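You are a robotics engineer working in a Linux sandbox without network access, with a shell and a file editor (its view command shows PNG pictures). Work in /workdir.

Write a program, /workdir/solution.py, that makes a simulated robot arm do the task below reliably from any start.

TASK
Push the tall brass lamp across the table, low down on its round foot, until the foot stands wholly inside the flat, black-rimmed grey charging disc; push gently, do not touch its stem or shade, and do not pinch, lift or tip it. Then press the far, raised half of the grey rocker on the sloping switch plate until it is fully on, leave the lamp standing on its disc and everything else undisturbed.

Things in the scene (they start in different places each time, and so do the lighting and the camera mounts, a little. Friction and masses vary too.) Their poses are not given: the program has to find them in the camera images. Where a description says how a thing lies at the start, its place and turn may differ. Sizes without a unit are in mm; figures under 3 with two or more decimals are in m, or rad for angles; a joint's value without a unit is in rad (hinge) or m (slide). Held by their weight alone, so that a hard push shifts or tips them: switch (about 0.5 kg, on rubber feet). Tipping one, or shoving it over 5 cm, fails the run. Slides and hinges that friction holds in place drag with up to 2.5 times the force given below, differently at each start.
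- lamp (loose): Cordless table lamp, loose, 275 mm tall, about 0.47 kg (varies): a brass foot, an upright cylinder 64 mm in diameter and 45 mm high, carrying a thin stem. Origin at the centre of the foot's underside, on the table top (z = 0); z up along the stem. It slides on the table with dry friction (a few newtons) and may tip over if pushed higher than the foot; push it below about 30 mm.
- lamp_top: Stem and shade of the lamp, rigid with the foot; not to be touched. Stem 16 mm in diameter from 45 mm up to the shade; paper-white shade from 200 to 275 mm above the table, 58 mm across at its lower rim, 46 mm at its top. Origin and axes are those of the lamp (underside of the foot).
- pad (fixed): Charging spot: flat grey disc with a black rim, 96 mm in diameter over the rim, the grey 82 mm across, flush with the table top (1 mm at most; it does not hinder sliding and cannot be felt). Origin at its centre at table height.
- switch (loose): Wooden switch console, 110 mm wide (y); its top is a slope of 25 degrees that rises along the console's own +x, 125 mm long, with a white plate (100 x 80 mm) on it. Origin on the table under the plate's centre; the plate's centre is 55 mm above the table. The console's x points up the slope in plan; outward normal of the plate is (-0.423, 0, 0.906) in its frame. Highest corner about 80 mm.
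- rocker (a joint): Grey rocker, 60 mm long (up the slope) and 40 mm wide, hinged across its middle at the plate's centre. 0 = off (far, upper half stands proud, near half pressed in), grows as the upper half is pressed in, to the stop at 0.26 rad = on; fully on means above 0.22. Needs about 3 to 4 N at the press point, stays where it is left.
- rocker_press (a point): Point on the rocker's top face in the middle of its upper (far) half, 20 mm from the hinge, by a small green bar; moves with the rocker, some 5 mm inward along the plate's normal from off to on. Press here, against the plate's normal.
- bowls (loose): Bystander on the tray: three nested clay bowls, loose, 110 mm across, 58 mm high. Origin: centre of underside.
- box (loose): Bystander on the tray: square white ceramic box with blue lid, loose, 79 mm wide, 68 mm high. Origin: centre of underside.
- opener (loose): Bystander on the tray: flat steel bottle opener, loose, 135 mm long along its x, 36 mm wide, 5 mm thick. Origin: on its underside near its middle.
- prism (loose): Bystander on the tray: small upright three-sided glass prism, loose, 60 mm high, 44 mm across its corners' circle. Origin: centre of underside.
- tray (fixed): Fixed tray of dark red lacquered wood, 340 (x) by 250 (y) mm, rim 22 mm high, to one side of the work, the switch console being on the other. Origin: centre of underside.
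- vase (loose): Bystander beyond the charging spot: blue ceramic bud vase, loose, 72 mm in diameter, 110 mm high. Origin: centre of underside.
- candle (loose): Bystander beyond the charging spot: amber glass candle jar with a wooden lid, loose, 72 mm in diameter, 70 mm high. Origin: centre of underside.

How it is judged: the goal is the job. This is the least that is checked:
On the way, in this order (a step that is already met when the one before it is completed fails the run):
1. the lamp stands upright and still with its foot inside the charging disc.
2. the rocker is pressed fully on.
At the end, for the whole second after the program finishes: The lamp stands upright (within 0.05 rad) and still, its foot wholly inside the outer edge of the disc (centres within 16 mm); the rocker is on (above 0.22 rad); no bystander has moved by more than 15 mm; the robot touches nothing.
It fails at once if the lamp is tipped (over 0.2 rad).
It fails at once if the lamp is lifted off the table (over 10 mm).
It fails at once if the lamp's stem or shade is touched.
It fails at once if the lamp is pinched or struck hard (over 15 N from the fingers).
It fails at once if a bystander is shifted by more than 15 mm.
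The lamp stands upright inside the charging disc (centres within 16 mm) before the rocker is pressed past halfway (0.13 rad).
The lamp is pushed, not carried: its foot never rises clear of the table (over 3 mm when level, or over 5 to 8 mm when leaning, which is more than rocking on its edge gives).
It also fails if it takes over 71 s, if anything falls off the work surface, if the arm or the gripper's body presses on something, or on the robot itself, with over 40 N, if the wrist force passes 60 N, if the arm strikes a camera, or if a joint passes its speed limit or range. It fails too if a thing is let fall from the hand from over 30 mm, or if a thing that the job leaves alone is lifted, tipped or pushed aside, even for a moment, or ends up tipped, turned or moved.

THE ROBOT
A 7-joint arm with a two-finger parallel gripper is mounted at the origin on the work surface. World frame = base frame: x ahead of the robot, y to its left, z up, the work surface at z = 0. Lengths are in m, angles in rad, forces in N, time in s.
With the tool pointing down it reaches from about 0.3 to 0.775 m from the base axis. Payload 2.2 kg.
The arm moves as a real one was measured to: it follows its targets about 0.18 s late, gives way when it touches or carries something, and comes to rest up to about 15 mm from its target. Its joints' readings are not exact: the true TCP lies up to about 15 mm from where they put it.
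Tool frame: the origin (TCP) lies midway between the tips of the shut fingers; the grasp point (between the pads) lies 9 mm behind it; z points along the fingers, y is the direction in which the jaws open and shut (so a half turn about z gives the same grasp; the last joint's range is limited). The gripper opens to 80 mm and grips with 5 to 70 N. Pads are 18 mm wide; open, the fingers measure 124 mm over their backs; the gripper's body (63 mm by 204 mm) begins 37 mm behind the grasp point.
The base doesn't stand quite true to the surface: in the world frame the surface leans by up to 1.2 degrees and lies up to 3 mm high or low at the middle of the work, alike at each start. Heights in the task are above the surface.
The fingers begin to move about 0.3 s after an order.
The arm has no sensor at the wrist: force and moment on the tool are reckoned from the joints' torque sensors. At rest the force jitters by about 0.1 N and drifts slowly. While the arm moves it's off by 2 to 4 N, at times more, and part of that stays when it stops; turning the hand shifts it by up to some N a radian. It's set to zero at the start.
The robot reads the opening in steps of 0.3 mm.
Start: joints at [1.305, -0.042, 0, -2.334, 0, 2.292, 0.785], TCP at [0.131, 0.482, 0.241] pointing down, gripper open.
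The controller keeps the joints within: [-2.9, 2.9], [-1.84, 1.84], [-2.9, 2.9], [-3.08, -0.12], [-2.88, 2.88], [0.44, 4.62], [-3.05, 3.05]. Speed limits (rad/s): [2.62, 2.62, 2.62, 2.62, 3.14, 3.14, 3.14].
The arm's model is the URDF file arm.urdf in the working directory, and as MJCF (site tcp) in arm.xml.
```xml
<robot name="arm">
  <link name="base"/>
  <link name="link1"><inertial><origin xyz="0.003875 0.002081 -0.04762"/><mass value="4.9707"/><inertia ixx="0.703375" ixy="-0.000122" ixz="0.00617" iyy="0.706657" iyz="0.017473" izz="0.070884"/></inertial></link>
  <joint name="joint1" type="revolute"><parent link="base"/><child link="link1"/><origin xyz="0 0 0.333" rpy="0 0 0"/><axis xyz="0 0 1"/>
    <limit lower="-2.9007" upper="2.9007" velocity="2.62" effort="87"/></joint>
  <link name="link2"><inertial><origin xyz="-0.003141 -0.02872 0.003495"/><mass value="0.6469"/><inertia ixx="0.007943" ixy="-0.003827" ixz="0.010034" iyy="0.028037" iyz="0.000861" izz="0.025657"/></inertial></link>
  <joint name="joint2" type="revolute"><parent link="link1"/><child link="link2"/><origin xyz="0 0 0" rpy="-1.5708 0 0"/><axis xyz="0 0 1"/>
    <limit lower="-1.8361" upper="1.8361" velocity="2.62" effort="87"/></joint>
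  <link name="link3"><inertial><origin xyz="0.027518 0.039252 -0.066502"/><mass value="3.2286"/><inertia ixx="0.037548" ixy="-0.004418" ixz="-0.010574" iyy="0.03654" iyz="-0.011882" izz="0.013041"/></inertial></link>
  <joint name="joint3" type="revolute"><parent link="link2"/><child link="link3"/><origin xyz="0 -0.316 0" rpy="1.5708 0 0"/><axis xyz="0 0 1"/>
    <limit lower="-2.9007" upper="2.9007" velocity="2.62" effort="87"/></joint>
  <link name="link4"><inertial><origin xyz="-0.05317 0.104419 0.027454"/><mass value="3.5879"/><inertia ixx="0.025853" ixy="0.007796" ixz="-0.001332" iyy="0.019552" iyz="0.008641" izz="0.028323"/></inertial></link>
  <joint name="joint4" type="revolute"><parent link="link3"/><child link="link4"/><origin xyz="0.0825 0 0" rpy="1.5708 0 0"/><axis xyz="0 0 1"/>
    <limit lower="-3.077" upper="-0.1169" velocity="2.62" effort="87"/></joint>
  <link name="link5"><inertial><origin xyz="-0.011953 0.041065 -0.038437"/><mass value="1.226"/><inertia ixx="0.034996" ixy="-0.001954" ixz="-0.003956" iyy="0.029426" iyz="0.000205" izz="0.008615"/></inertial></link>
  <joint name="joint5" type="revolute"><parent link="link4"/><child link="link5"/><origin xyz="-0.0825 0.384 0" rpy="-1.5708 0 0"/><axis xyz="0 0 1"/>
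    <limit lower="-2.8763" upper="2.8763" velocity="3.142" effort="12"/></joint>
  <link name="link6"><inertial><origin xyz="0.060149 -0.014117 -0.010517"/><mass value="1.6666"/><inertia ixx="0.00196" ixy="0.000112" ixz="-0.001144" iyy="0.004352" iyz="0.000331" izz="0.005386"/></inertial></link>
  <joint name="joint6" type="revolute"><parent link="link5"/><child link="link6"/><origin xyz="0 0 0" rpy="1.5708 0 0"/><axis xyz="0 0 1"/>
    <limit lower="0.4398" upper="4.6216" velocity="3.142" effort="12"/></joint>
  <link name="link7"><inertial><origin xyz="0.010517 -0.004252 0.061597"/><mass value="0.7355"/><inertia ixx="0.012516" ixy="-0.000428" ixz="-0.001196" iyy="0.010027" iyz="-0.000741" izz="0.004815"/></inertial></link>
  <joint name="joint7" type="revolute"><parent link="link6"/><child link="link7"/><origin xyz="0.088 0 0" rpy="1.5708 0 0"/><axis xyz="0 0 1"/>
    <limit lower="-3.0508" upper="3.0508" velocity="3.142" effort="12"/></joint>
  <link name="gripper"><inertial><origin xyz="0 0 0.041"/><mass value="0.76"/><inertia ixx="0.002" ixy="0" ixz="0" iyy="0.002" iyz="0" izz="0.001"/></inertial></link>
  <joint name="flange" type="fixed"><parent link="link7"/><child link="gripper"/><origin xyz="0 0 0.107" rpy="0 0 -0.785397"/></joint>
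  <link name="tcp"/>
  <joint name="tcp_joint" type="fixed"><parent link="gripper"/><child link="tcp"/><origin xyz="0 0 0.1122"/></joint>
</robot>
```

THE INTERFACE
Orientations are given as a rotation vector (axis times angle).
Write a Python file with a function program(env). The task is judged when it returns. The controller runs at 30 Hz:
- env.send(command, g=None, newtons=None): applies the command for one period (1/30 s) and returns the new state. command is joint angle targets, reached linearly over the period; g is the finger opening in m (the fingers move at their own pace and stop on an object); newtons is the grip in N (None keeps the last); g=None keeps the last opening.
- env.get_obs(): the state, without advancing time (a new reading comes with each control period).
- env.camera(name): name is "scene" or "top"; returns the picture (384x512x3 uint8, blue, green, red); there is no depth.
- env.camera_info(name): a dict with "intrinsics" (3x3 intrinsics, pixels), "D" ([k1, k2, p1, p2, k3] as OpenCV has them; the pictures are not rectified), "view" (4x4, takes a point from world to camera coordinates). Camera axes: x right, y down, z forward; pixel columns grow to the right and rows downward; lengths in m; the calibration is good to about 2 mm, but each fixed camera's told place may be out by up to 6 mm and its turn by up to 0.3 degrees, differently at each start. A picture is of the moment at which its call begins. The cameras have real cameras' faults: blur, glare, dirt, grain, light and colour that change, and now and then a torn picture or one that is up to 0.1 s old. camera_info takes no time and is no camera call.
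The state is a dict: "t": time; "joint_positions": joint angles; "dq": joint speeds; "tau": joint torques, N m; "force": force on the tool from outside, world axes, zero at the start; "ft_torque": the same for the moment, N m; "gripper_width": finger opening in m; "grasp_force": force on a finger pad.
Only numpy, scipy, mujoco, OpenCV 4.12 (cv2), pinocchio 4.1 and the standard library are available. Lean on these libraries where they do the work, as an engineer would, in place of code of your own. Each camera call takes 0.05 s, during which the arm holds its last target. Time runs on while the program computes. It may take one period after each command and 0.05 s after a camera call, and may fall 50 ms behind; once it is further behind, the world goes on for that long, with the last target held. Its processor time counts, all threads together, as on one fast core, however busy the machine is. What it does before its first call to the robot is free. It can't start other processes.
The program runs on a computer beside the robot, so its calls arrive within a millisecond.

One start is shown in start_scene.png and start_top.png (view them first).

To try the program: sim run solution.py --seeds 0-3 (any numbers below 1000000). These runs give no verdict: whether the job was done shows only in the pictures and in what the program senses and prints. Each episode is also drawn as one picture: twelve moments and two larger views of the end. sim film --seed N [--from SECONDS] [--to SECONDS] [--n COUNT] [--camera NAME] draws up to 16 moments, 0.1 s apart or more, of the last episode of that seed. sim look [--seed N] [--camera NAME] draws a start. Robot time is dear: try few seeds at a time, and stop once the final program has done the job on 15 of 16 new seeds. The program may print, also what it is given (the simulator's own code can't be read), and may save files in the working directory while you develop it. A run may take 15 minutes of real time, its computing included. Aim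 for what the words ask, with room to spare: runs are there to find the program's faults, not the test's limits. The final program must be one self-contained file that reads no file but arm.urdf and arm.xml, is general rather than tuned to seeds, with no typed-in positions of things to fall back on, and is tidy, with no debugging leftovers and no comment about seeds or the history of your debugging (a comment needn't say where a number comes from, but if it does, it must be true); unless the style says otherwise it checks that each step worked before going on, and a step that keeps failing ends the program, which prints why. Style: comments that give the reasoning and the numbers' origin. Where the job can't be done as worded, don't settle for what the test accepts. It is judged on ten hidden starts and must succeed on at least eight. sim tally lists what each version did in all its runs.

```bash
cd /workdir; ls -la; cat arm.xml; sim --help; nproc
```

View /workdir/start_scene.png

View /workdir/start_top.png

```text
total 504
drwxr-xr-x  3 agent agent   4096 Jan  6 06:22 .
drwxr-xr-x 23 root  root    4096 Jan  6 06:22 ..
-rw-r--r--  1 agent agent   3568 Jan  1  1970 arm.urdf
-rw-r--r--  1 agent agent   2541 Jan  1  1970 arm.xml
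drwxr-xr-x  2 agent agent   4096 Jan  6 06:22 pics
-rw-r--r--  1 agent agent 237777 Jan  1  1970 start_scene.png
-rw-r--r--  1 agent agent 251996 Jan  1  1970 start_top.png
<mujoco model="arm">
  <compiler angle="radian" eulerseq="XYZ"/>
  <worldbody>
    <body name="link1" pos="0 0 0.333" euler="0 0 0">
      <joint name="joint1" axis="0 0 1" range="-2.9007 2.9007" armature="0.0347"/>
      <inertial pos="0.003875 0.002081 -0.04762" mass="4.9707" fullinertia="0.703375 0.706657 0.070884 -0.000122 0.00617 0.017473"/>
      <body name="link2" pos="0 0 0" euler="-1.5708 0 0">
        <joint name="joint2" axis="0 0 1" range="-1.8361 1.8361" armature="0.0878"/>
        <inertial pos="-0.003141 -0.02872 0.003495" mass="0.6469" fullinertia="0.007943 0.028037 0.025657 -0.003827 0.010034 0.000861"/>
        <body name="link3" pos="0 -0.316 0" euler="1.5708 0 0">
          <joint name="joint3" axis="0 0 1" range="-2.9007 2.9007" armature="0.0958"/>
          <inertial pos="0.027518 0.039252 -0.066502" mass="3.2286" fullinertia="0.037548 0.03654 0.013041 -0.004418 -0.010574 -0.011882"/>
          <body name="link4" pos="0.0825 0 0" euler="1.5708 0 0">
            <joint name="joint4" axis="0 0 1" range="-3.077 -0.1169" armature="0.032"/>
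            <inertial pos="-0.05317 0.104419 0.027454" mass="3.5879" fullinertia="0.025853 0.019552 0.028323 0.007796 -0.001332 0.008641"/>
            <body name="link5" pos="-0.0825 0.384 0" euler="-1.5708 0 0">
              <joint name="joint5" axis="0 0 1" range="-2.8763 2.8763" armature="0.0621"/>
              <inertial pos="-0.011953 0.041065 -0.038437" mass="1.226" fullinertia="0.034996 0.029426 0.008615 -0.001954 -0.003956 0.000205"/>
              <body name="link6" pos="0 0 0" euler="1.5708 0 0">
                <joint name="joint6" axis="0 0 1" range="0.4398 4.6216" armature="0.0664"/>
                <inertial pos="0.060149 -0.014117 -0.010517" mass="1.6666" fullinertia="0.00196 0.004352 0.005386 0.000112 -0.001144 0.000331"/>
                <body name="link7" pos="0.088 0 0" euler="1.5708 0 0">
                  <joint name="joint7" axis="0 0 1" range="-3.0508 3.0508" armature="0.021"/>
                  <inertial pos="0.010517 -0.004252 0.061597" mass="0.7355" fullinertia="0.012516 0.010027 0.004815 -0.000428 -0.001196 -0.000741"/>
                  <body name="gripper" pos="0 0 0.107" euler="0 0 -0.785397">
                    <inertial pos="0 0 0.041" mass="0.76" diaginertia="0.002 0.002 0.001"/>
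                    <site name="tcp" pos="0 0 0.1122"/>
                  </body>
                </body>
              </body>
            </body>
          </body>
        </body>
      </body>
    </body>
  </worldbody>
</mujoco>usage: sim [-h] {run,look,film,tally} ...

positional arguments:
  {run,look,film,tally}

options:
  -h, --help            show this help message and exit
4
```

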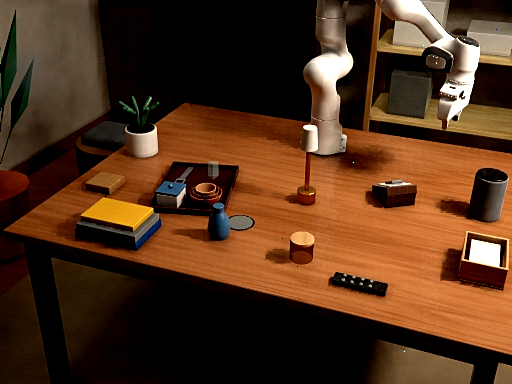

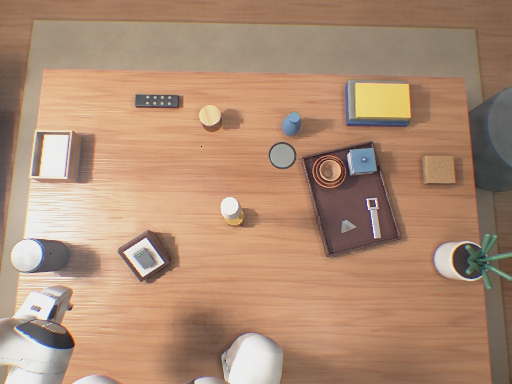

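```bash
cd /workdir; sim run -h; sim look -h; sim film -h; sim tally -h; ls pics; sim look --seed 1; ls pics; python3 -c "import mujoco,scipy,cv2;print(mujoco.__version__,scipy.__version__,cv2.__version__)"; python3 -c "import matplotlib"
```

```text
usage: sim run [-h] [--seeds SEEDS] [--film] program

positional arguments:
  program

options:
  -h, --help     show this help message and exit
  --seeds SEEDS
  --film
usage: sim look [-h] [--seed SEED] [--camera CAMERA]

options:
  -h, --help       show this help message and exit
  --seed SEED
  --camera CAMERA
usage: sim film [-h] [--seed SEED] [--from START] [--to STOP] [--n N]
                [--camera CAMERA]

options:
  -h, --help       show this help message and exit
  --seed SEED
  --from START
  --to STOP
  --n N
  --camera CAMERA
usage: sim tally [-h] [program]

positional arguments:
  program

options:
  -h, --help  show this help message and exit
picture: /workdir/pics/look_1.png
look_1.png
3.10.0 1.16.1 4.12.0
Traceback (most recent call last):
  File "<string>", line 1, in <module>
    import matplotlib
ModuleNotFoundError: No module named 'matplotlib'
```

View /workdir/pics/look_1.png

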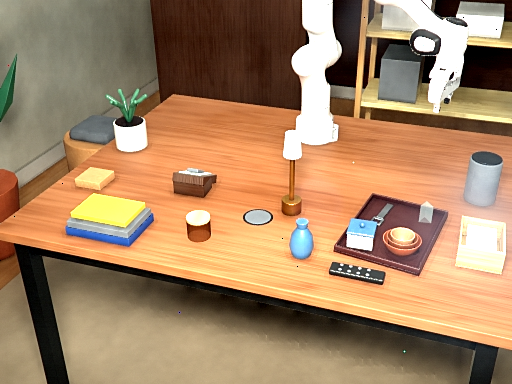

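```bash
cd /workdir; mkdir -p data; cat > grab.py <<'E'
import numpy as np, pickle, os, glob
def program(env):
    d={'info':{n:env.camera_info(n) for n in('scene','top')},'obs':env.get_obs()}
    for n in ('scene','top'): d[n]=[]
    for i in range(5):
        for n in ('scene','top'): d[n].append(env.camera(n))
    import zlib
    k=len(glob.glob('data/g*.pkl'))
    name='data/g%08x.pkl'%zlib.crc32(np.asarray(d['info']['top']['view']).tobytes())
    pickle.dump(d,open(name,'wb'))
    print(name); print(d['info']); print(d['obs'])
E
time sim run grab.py --seeds 0-3; ls data pics
```

```text
seed 0: ran (1.8 s)
  peaks (forces smoothed over 0.04 s; joint_speed as a share of its limit): {'wrist_N': 0.03, 'joint_speed': 0.0}
  printed:
    data/g7685ad75.pkl
    {'scene': {'intrinsics': array([[608.48,   0.  , 278.22],
           [  0.  , 608.48, 183.02],
           [  0.  ,   0.  ,   1.  ]]), 'D': array([0.0874, 0.    , 0.    , 0.    , 0.    ]), 'view': array([[-0.32056792,  0.94721907,  0.00349802,  0.15471425],
           [ 0.4637212 ,  0.16015542, -0.87138561, -0.18163945],
           [-0.8259533 , -0.27771617, -0.49058626,  2.46479721],
           [ 0.        ,  0.        ,  0.        ,  1.        ]])}, 'top': {'intrinsics': array([[368.848     ,   0.        , 257.58      ],
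           [  0.        , 368.73066667, 191.24933333],
           [  0.        ,   0.        ,   1.        ]]), 'D': array([ 7.630e-03, -4.988e-02, -9.000e-05, -4.700e-04,  3.309e-02]), 'view': array([[-0.02473715, -0.99967993,  0.00530203,  0.00450153],
           [-0.97753074,  0.0230778 , -0.2095258 ,  0.53767662],
           [ 0.20933638, -0.01036597, -0.97778874,  1.10245981],
           [ 0.        ,  0.        ,  0.        ,  1.        ]])}}
    {'t': 0.0, 'joint_positions': array([ 1.30489773e+00, -3.82833541e-02,  1.04548390e-04, -2.33428837e+00,
           -1.46216656e-07,  2.29241430e+00,  7.85404039e-01]), 'dq': array([-0.00106198, -0.00057206, -0.00099652, -0.00043649,  0.00013623,
            0.00142108,  0.00034701]), 'tau': array([-1.77145764e-01, -2.70341665e+01, -2.10455867e-01,  2.10918036e+01,
            4.73665871e-01,  2.37184914e+00,  1.70419123e-02]), 'force': array([0., 0., 0.]), 'ft_torque': array([-0.00146493, -0.00094757, -0.00220349]), 'grasp_force': 0.0, 'gripper_width': 0.080344}
seed 1: ran (1.8 s)
  peaks (forces smoothed over 0.04 s; joint_speed as a share of its limit): {'wrist_N': 0.03, 'joint_speed': 0.0}
  printed:
    data/g700e7f75.pkl
    {'scene': {'intrinsics': array([[608.48,   0.  , 278.22],
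           [  0.  , 608.48, 183.02],
           [  0.  ,   0.  ,   1.  ]]), 'D': array([0.0874, 0.    , 0.    , 0.    , 0.    ]), 'view': array([[-0.30687517,  0.95174284,  0.00363245,  0.14384834],
           [ 0.45836292,  0.15113492, -0.87582057, -0.19158565],
           [-0.83410495, -0.26710261, -0.48262318,  2.44591754],
           [ 0.        ,  0.        ,  0.        ,  1.        ]])}, 'top': {'intrinsics': array([[368.848     ,   0.        , 257.58      ],
           [  0.        , 368.73066667, 191.24933333],
           [  0.        ,   0.        ,   1.        ]]), 'D': array([ 7.630e-03, -4.988e-02, -9.000e-05, -4.700e-04,  3.309e-02]), 'view': array([[-0.03925355, -0.99922708, -0.00209717,  0.02767468],
           [-0.97538409,  0.0387725 , -0.21707736,  0.53324359],
           [ 0.21699089, -0.00647551, -0.97615215,  1.12269117],
           [ 0.        ,  0.        ,  0.        ,  1.        ]])}}
    {'t': 0.0, 'joint_positions': array([ 1.30490045e+00, -3.82808636e-02,  1.00758666e-04, -2.33429107e+00,
            6.21429271e-07,  2.29242149e+00,  7.85398668e-01]), 'dq': array([-0.00091245, -0.00019232,  0.00095432,  0.00044809,  0.00026458,
            0.00064493,  0.00063996]), 'tau': array([-1.76500487e-01, -2.70293651e+01, -2.08147623e-01,  2.10975193e+01,
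            4.77942965e-01,  2.37369324e+00,  1.69667341e-02]), 'force': array([0., 0., 0.]), 'ft_torque': array([ 0.00217442, -0.00497498,  0.0014719 ]), 'grasp_force': 0.0, 'gripper_width': 0.080344}
seed 2: ran (1.8 s)
  peaks (forces smoothed over 0.04 s; joint_speed as a share of its limit): {'wrist_N': 0.03, 'joint_speed': 0.0}
  printed:
    data/g58368759.pkl
    {'scene': {'intrinsics': array([[608.48,   0.  , 278.22],
           [  0.  , 608.48, 183.02],
           [  0.  ,   0.  ,   1.  ]]), 'D': array([0.0874, 0.    , 0.    , 0.    , 0.    ]), 'view': array([[-0.31632029,  0.9483218 , -0.02504486,  0.17482423],
           [ 0.46974987,  0.13364307, -0.87262512, -0.20080279],
           [-0.82418235, -0.28779385, -0.48774805,  2.47420537],
           [ 0.        ,  0.        ,  0.        ,  1.        ]])}, 'top': {'intrinsics': array([[368.848     ,   0.        , 257.58      ],
           [  0.        , 368.73066667, 191.24933333],
           [  0.        ,   0.        ,   1.        ]]), 'D': array([ 7.630e-03, -4.988e-02, -9.000e-05, -4.700e-04,  3.309e-02]), 'view': array([[-0.09978441, -0.99495165,  0.01069082,  0.04691917],
           [-0.97205256,  0.09518193, -0.21460246,  0.53914257],
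           [ 0.2125015 , -0.03180602, -0.97664297,  1.1279663 ],
           [ 0.        ,  0.        ,  0.        ,  1.        ]])}}
    {'t': 0.0, 'joint_positions': array([ 1.30490411e+00, -3.82807706e-02,  1.02506419e-04, -2.33428862e+00,
           -2.33508996e-06,  2.29242367e+00,  7.85400479e-01]), 'dq': array([ 0.00059795,  0.00021565,  0.00046309, -0.00118194,  0.00013835,
            0.0001232 ,  0.00032388]), 'tau': array([-1.77232384e-01, -2.70337723e+01, -2.15323808e-01,  2.10917513e+01,
            4.74981286e-01,  2.37217501e+00,  1.18483569e-02]), 'force': array([0., 0., 0.]), 'ft_torque': array([ 0.00054762,  0.00285697, -0.00155601]), 'grasp_force': 0.0, 'gripper_width': 0.080344}
seed 3: ran (1.8 s)
  peaks (forces smoothed over 0.04 s; joint_speed as a share of its limit): {'wrist_N': 0.03, 'joint_speed': 0.0}
  printed:
    data/g503584b6.pkl
    {'scene': {'intrinsics': array([[608.48,   0.  , 278.22],
           [  0.  , 608.48, 183.02],
           [  0.  ,   0.  ,   1.  ]]), 'D': array([0.0874, 0.    , 0.    , 0.    , 0.    ]), 'view': array([[-0.3180442 ,  0.94800531, -0.0115681 ,  0.17921916],
           [ 0.46692394,  0.14600467, -0.87216092, -0.19835561],
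           [-0.82512418, -0.28278715, -0.48908232,  2.47046713],
           [ 0.        ,  0.        ,  0.        ,  1.        ]])}, 'top': {'intrinsics': array([[368.848     ,   0.        , 257.58      ],
           [  0.        , 368.73066667, 191.24933333],
           [  0.        ,   0.        ,   1.        ]]), 'D': array([ 7.630e-03, -4.988e-02, -9.000e-05, -4.700e-04,  3.309e-02]), 'view': array([[ 0.0229871 , -0.99973492,  0.00130108,  0.00591773],
           [-0.98289302, -0.02283769, -0.18275598,  0.51981202],
           [ 0.18273725,  0.00292221, -0.98315744,  1.14198986],
           [ 0.        ,  0.        ,  0.        ,  1.        ]])}}
    {'t': 0.0, 'joint_positions': array([ 1.30490147e+00, -3.82812596e-02,  9.97922470e-05, -2.33428893e+00,
            4.27882721e-06,  2.29242005e+00,  7.85401335e-01]), 'dq': array([ 6.42113652e-05,  4.17460040e-04, -3.51476338e-04, -9.43868659e-04,
           -3.57039663e-04, -7.53374997e-04,  1.90536446e-04]), 'tau': array([-1.72357635e-01, -2.70317219e+01, -2.12817011e-01,  2.10873663e+01,
            4.74856457e-01,  2.37496191e+00,  1.79688227e-02]), 'force': array([0., 0., 0.]), 'ft_torque': array([-0.00144717, -0.00201183, -0.00307644]), 'grasp_force': 0.0, 'gripper_width': 0.080344}
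4 run
data:
g503584b6.pkl
g58368759.pkl
g700e7f75.pkl
g7685ad75.pkl

pics:
look_1.png

real	0m11.576s
user	0m0.057s
sys	0m0.017s
```

```bash
cd /workdir; sed -i 's/; print(d\[.info.\]); print(d\[.obs.\])//' grab.py; sim run grab.py --seeds 4-19 > grab.log; grep -o 'data/.*' grab.log > l2; printf 'data/g7685ad75.pkl\ndata/g700e7f75.pkl\ndata/g58368759.pkl\ndata/g503584b6.pkl\n' | cat - l2 > l; i=0; while read f; do mv $f data/s$i.pkl; i=$((i+1)); done < l; rm l l2; ls data
cat > mont.py <<'E'
import pickle,cv2,numpy as np
D=[pickle.load(open(f'data/s{i}.pkl','rb')) for i in range(20)]
for n in('top','scene'):
  for k in (0,1):
    ims=[d[n][0] for d in D[k*9:k*9+9]]
    cv2.imwrite(f'pics/m_{n}{k}.png',np.vstack([np.hstack(ims[i*3:i*3+3]) for i in range(3)]))
E
python3 mont.py
```

View /workdir/pics/m_top0.png

View /workdir/pics/m_scene0.png

View /workdir/pics/m_top1.png

View /workdir/pics/m_scene1.png

```text
s0.pkl
s1.pkl
s10.pkl
s11.pkl
s12.pkl
s13.pkl
s14.pkl
s15.pkl
s16.pkl
s17.pkl
s18.pkl
s19.pkl
s2.pkl
s3.pkl
s4.pkl
s5.pkl
s6.pkl
s7.pkl
s8.pkl
s9.pkl
```

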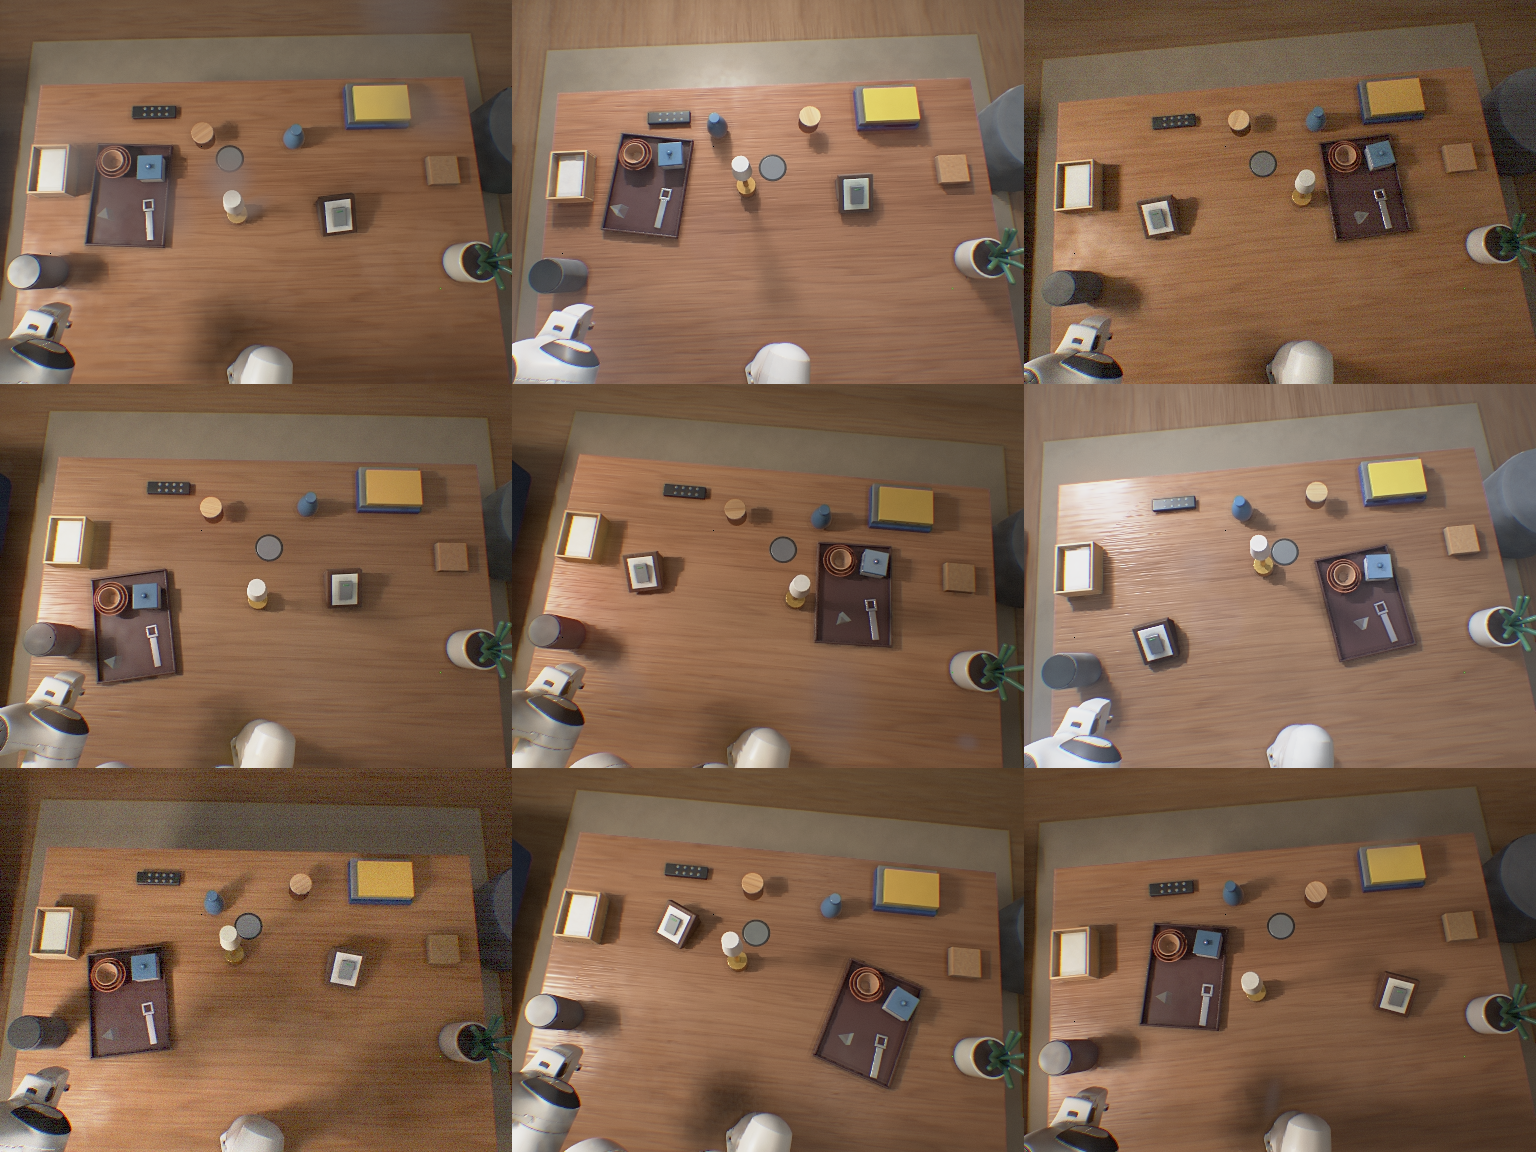

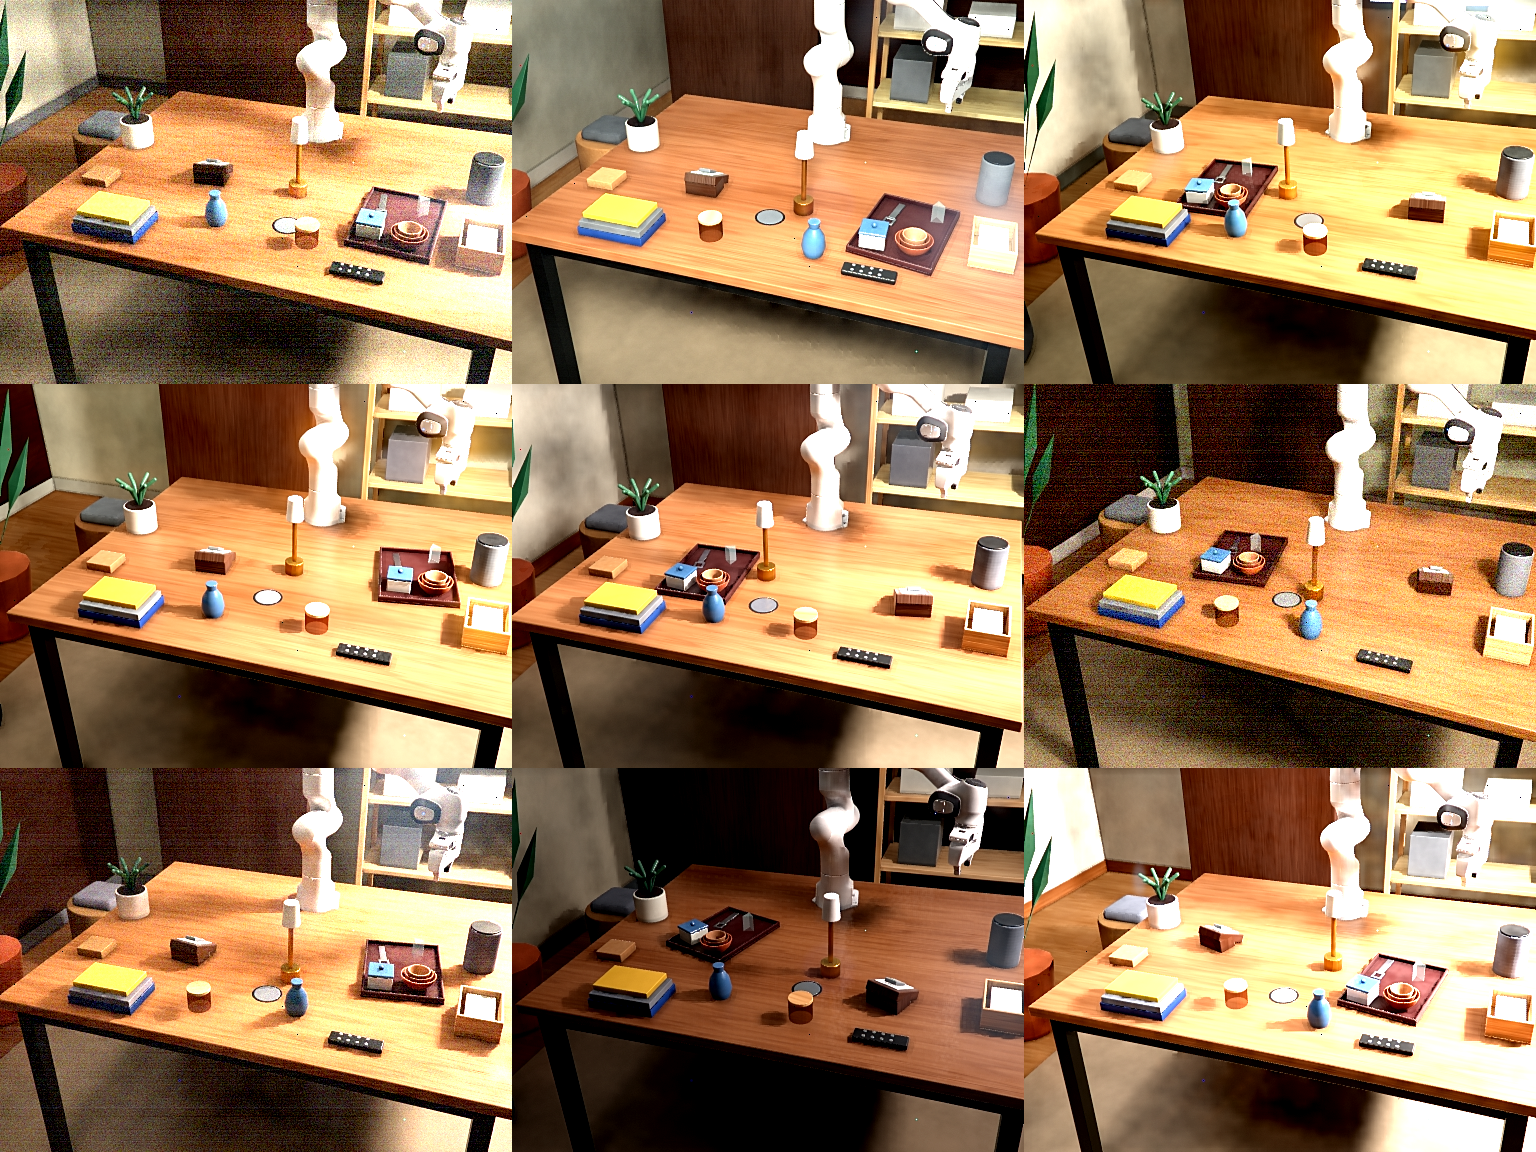

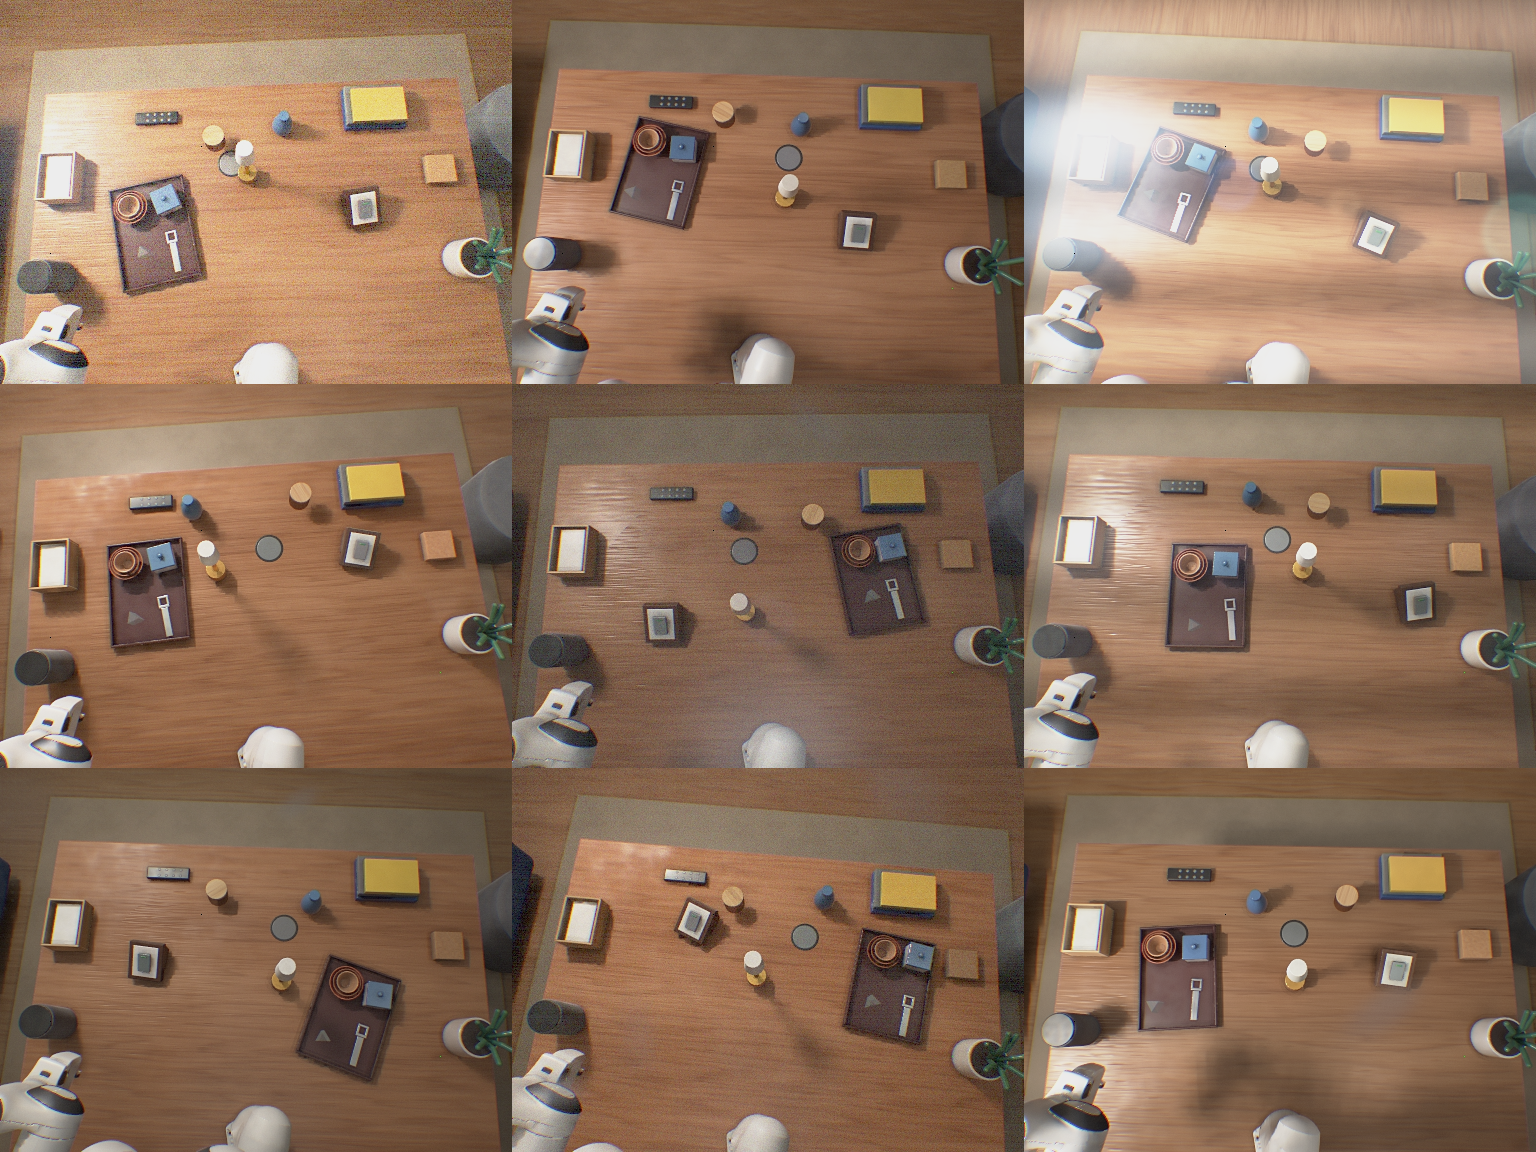

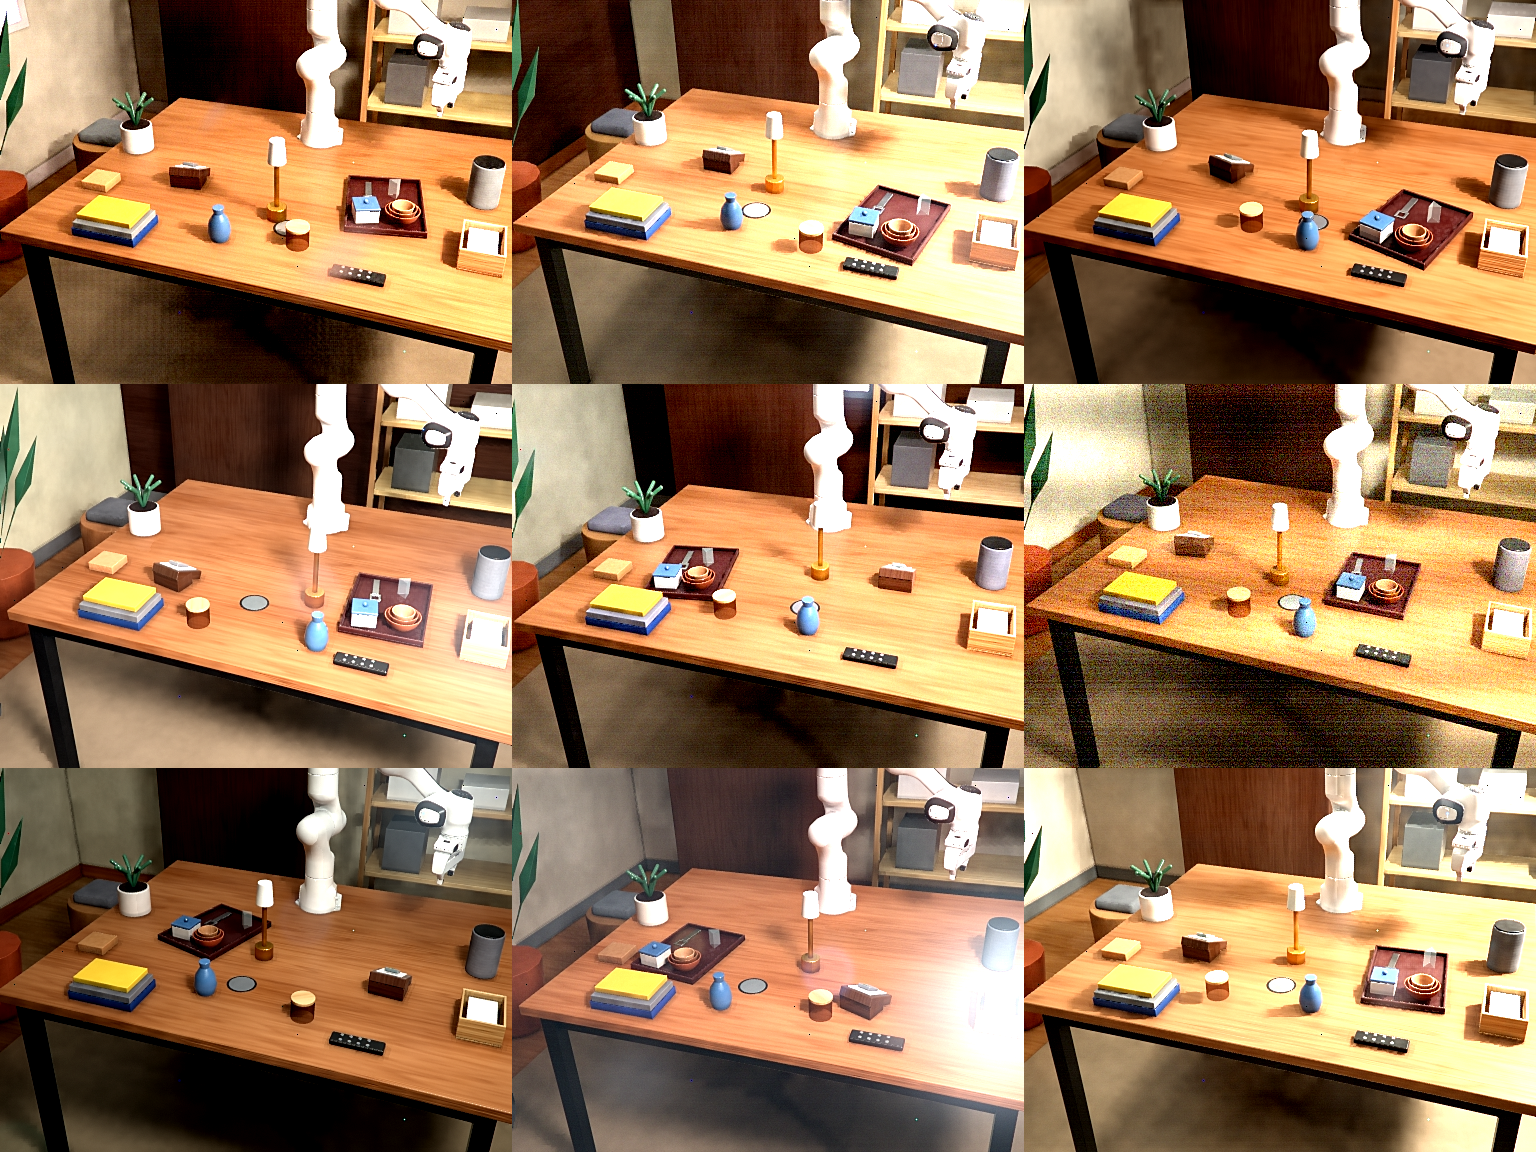

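```bash
cd /workdir; cat > zoom.py <<'E'
import pickle,cv2,numpy as np
D=[pickle.load(open(f'data/s{i}.pkl','rb')) for i in range(20)]
def crop(i,n,c,h,s): 
    im=np.median(np.array(D[i][n]),0).astype(np.uint8)
    return cv2.resize(im[c[1]-h:c[1]+h,c[0]-h:c[0]+h],None,fx=s,fy=s,interpolation=cv2.INTER_CUBIC)
r1=[crop(0,'top',(338,215),32,6),crop(1,'top',(343,193),32,6),crop(7,'top',(165,156),32,6),crop(11,'top',(352,235),32,6)]
r2=[crop(1,'top',(243,175),32,6),crop(9,'top',(240,162),32,6),crop(11,'top',(243,175),32,6),crop(13,'top',(230,215),32,6)]
r3=[crop(1,'scene',(194,183),32,6),crop(7,'scene',(380,225),32,6),crop(1,'scene',(445,85),32,6),crop(7,'scene',(450,85),32,6)]
r4=[crop(1,'scene',(285,175),48,4),crop(9,'scene',(277,185),48,4),crop(8,'scene',(308,165),48,4),crop(14,'scene',(257,165),48,4)]
cv2.imwrite('pics/z.png',np.vstack([np.hstack(r) for r in(r1,r2,r3,r4)]))
for d in D[:4]:
  for n in('top','scene'):
    V=d['info'][n]['view'];print(n,np.linalg.inv(V)[:3,3].round(3))
E
python3 zoom.py
```

View /workdir/pics/z.png

```text
top [0.295 0.004 1.191]
scene [2.17  0.567 1.05 ]
top [0.278 0.014 1.212]
scene [2.172 0.545 1.012]
top [0.289 0.031 1.217]
scene [2.189 0.573 1.036]
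top [0.302 0.014 1.218]
scene [2.188 0.558 1.037]
```

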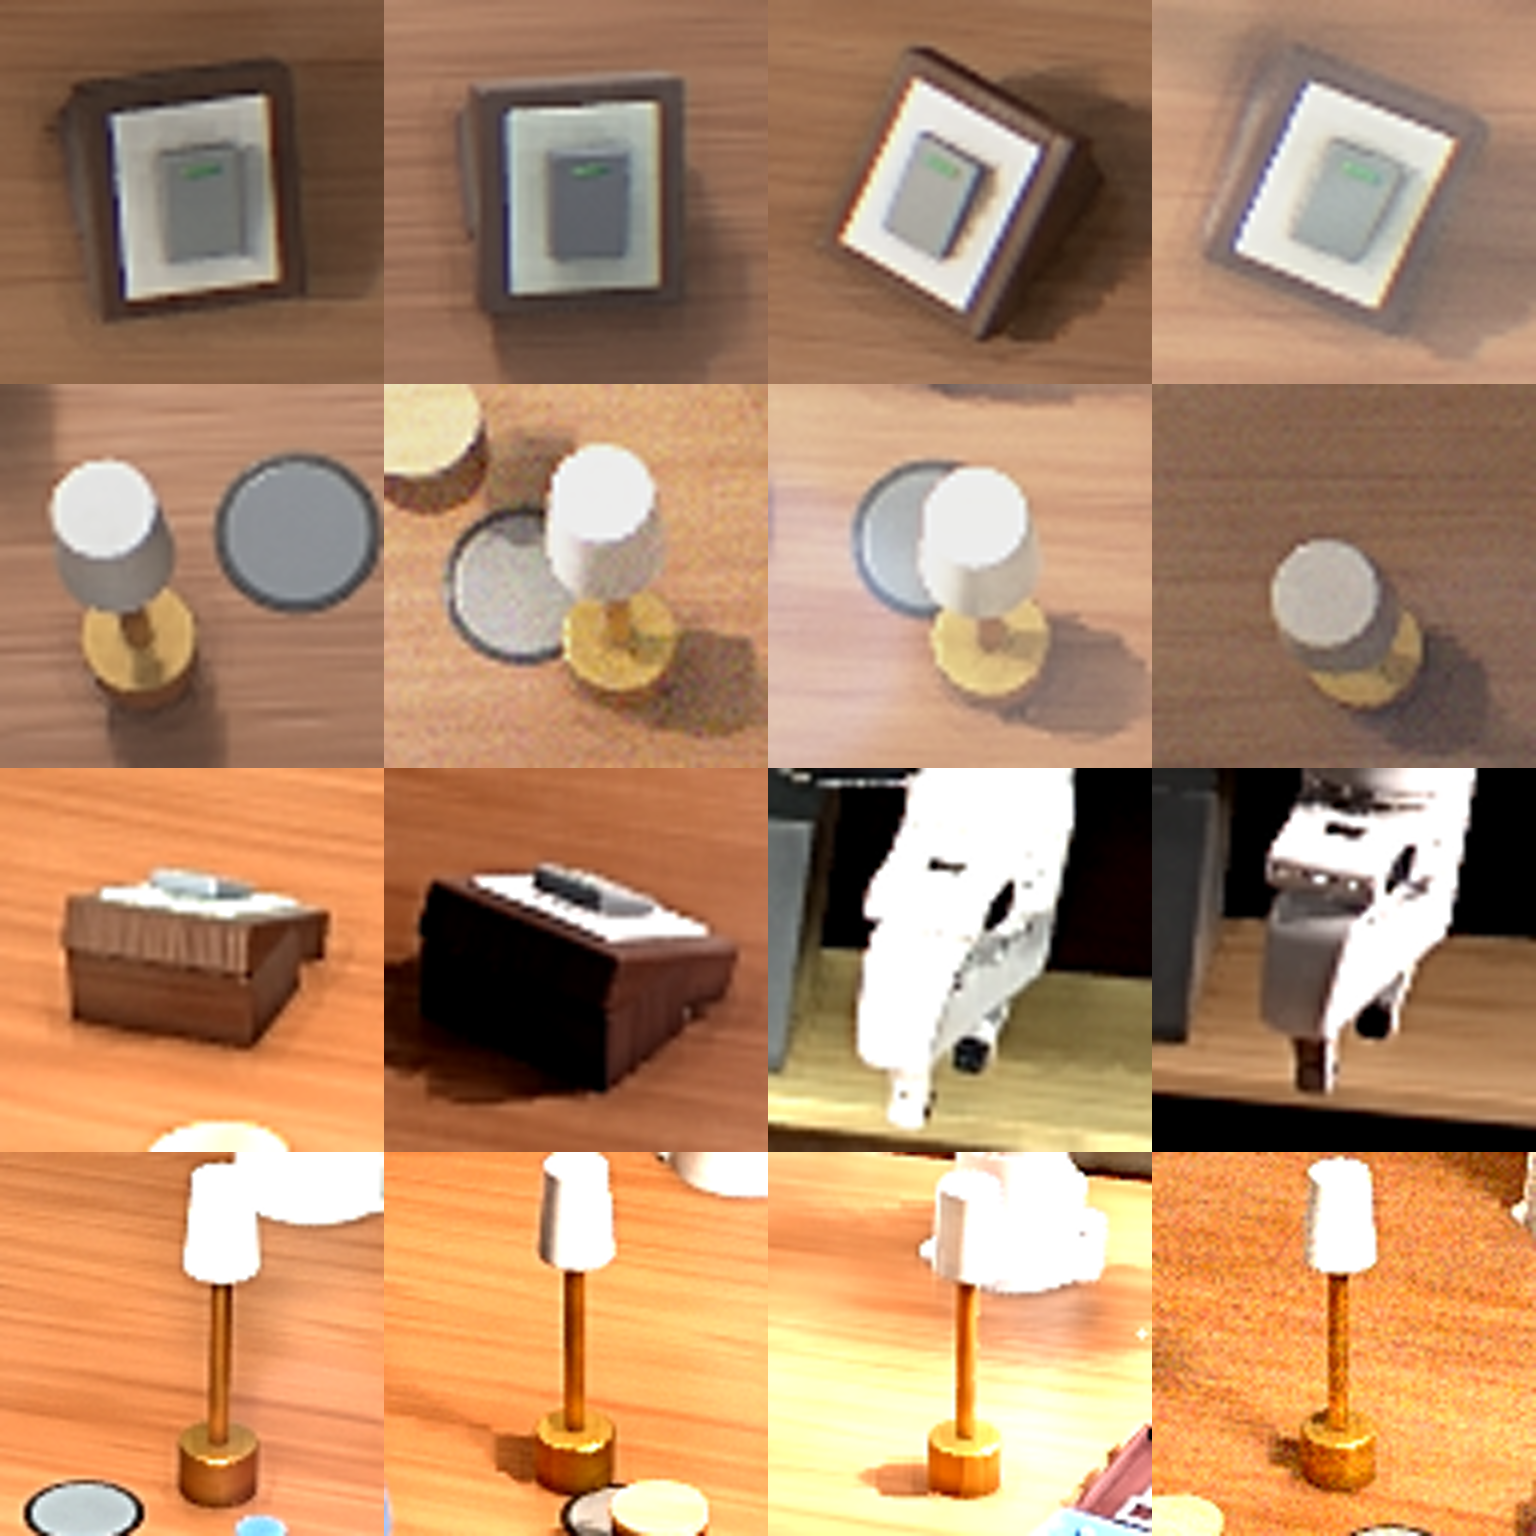

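```bash
cd /workdir; cat > plan_view.py <<'E'
import pickle,cv2,numpy as np
D=[pickle.load(open(f'data/s{i}.pkl','rb')) for i in range(20)]
def plan(d,z,res=.003):
    I=d['info']['top'];V=I['view']
    im=np.median(np.array(d['top']),0).astype(np.uint8)
    A=np.array([[0,-res,1.0],[-res,0,.6],[0,0,z],[0,0,1]])
    H=V[:3]@A
    m=cv2.initUndistortRectifyMap(I['intrinsics'],I['D'],np.linalg.inv(H),np.eye(3),(int(1.2/res),int(.8/res)),cv2.CV_32FC1)
    o=cv2.remap(im,*m,cv2.INTER_LINEAR)
    for x in np.arange(.2,1,.1): cv2.line(o,(0,int((1-x)/res)),(8,int((1-x)/res)),(255,255,255))
    for y in np.arange(-.5,.6,.1): cv2.line(o,(int((.6-y)/res),0),(int((.6-y)/res),8),(255,255,255))
    return o
ims=[plan(d,0.02) for d in D]
cv2.imwrite('pics/z.png',np.vstack([np.hstack(ims[i*4:i*4+4]) for i in range(5)]))
E
python3 plan_view.py
```

View /workdir/pics/z.png

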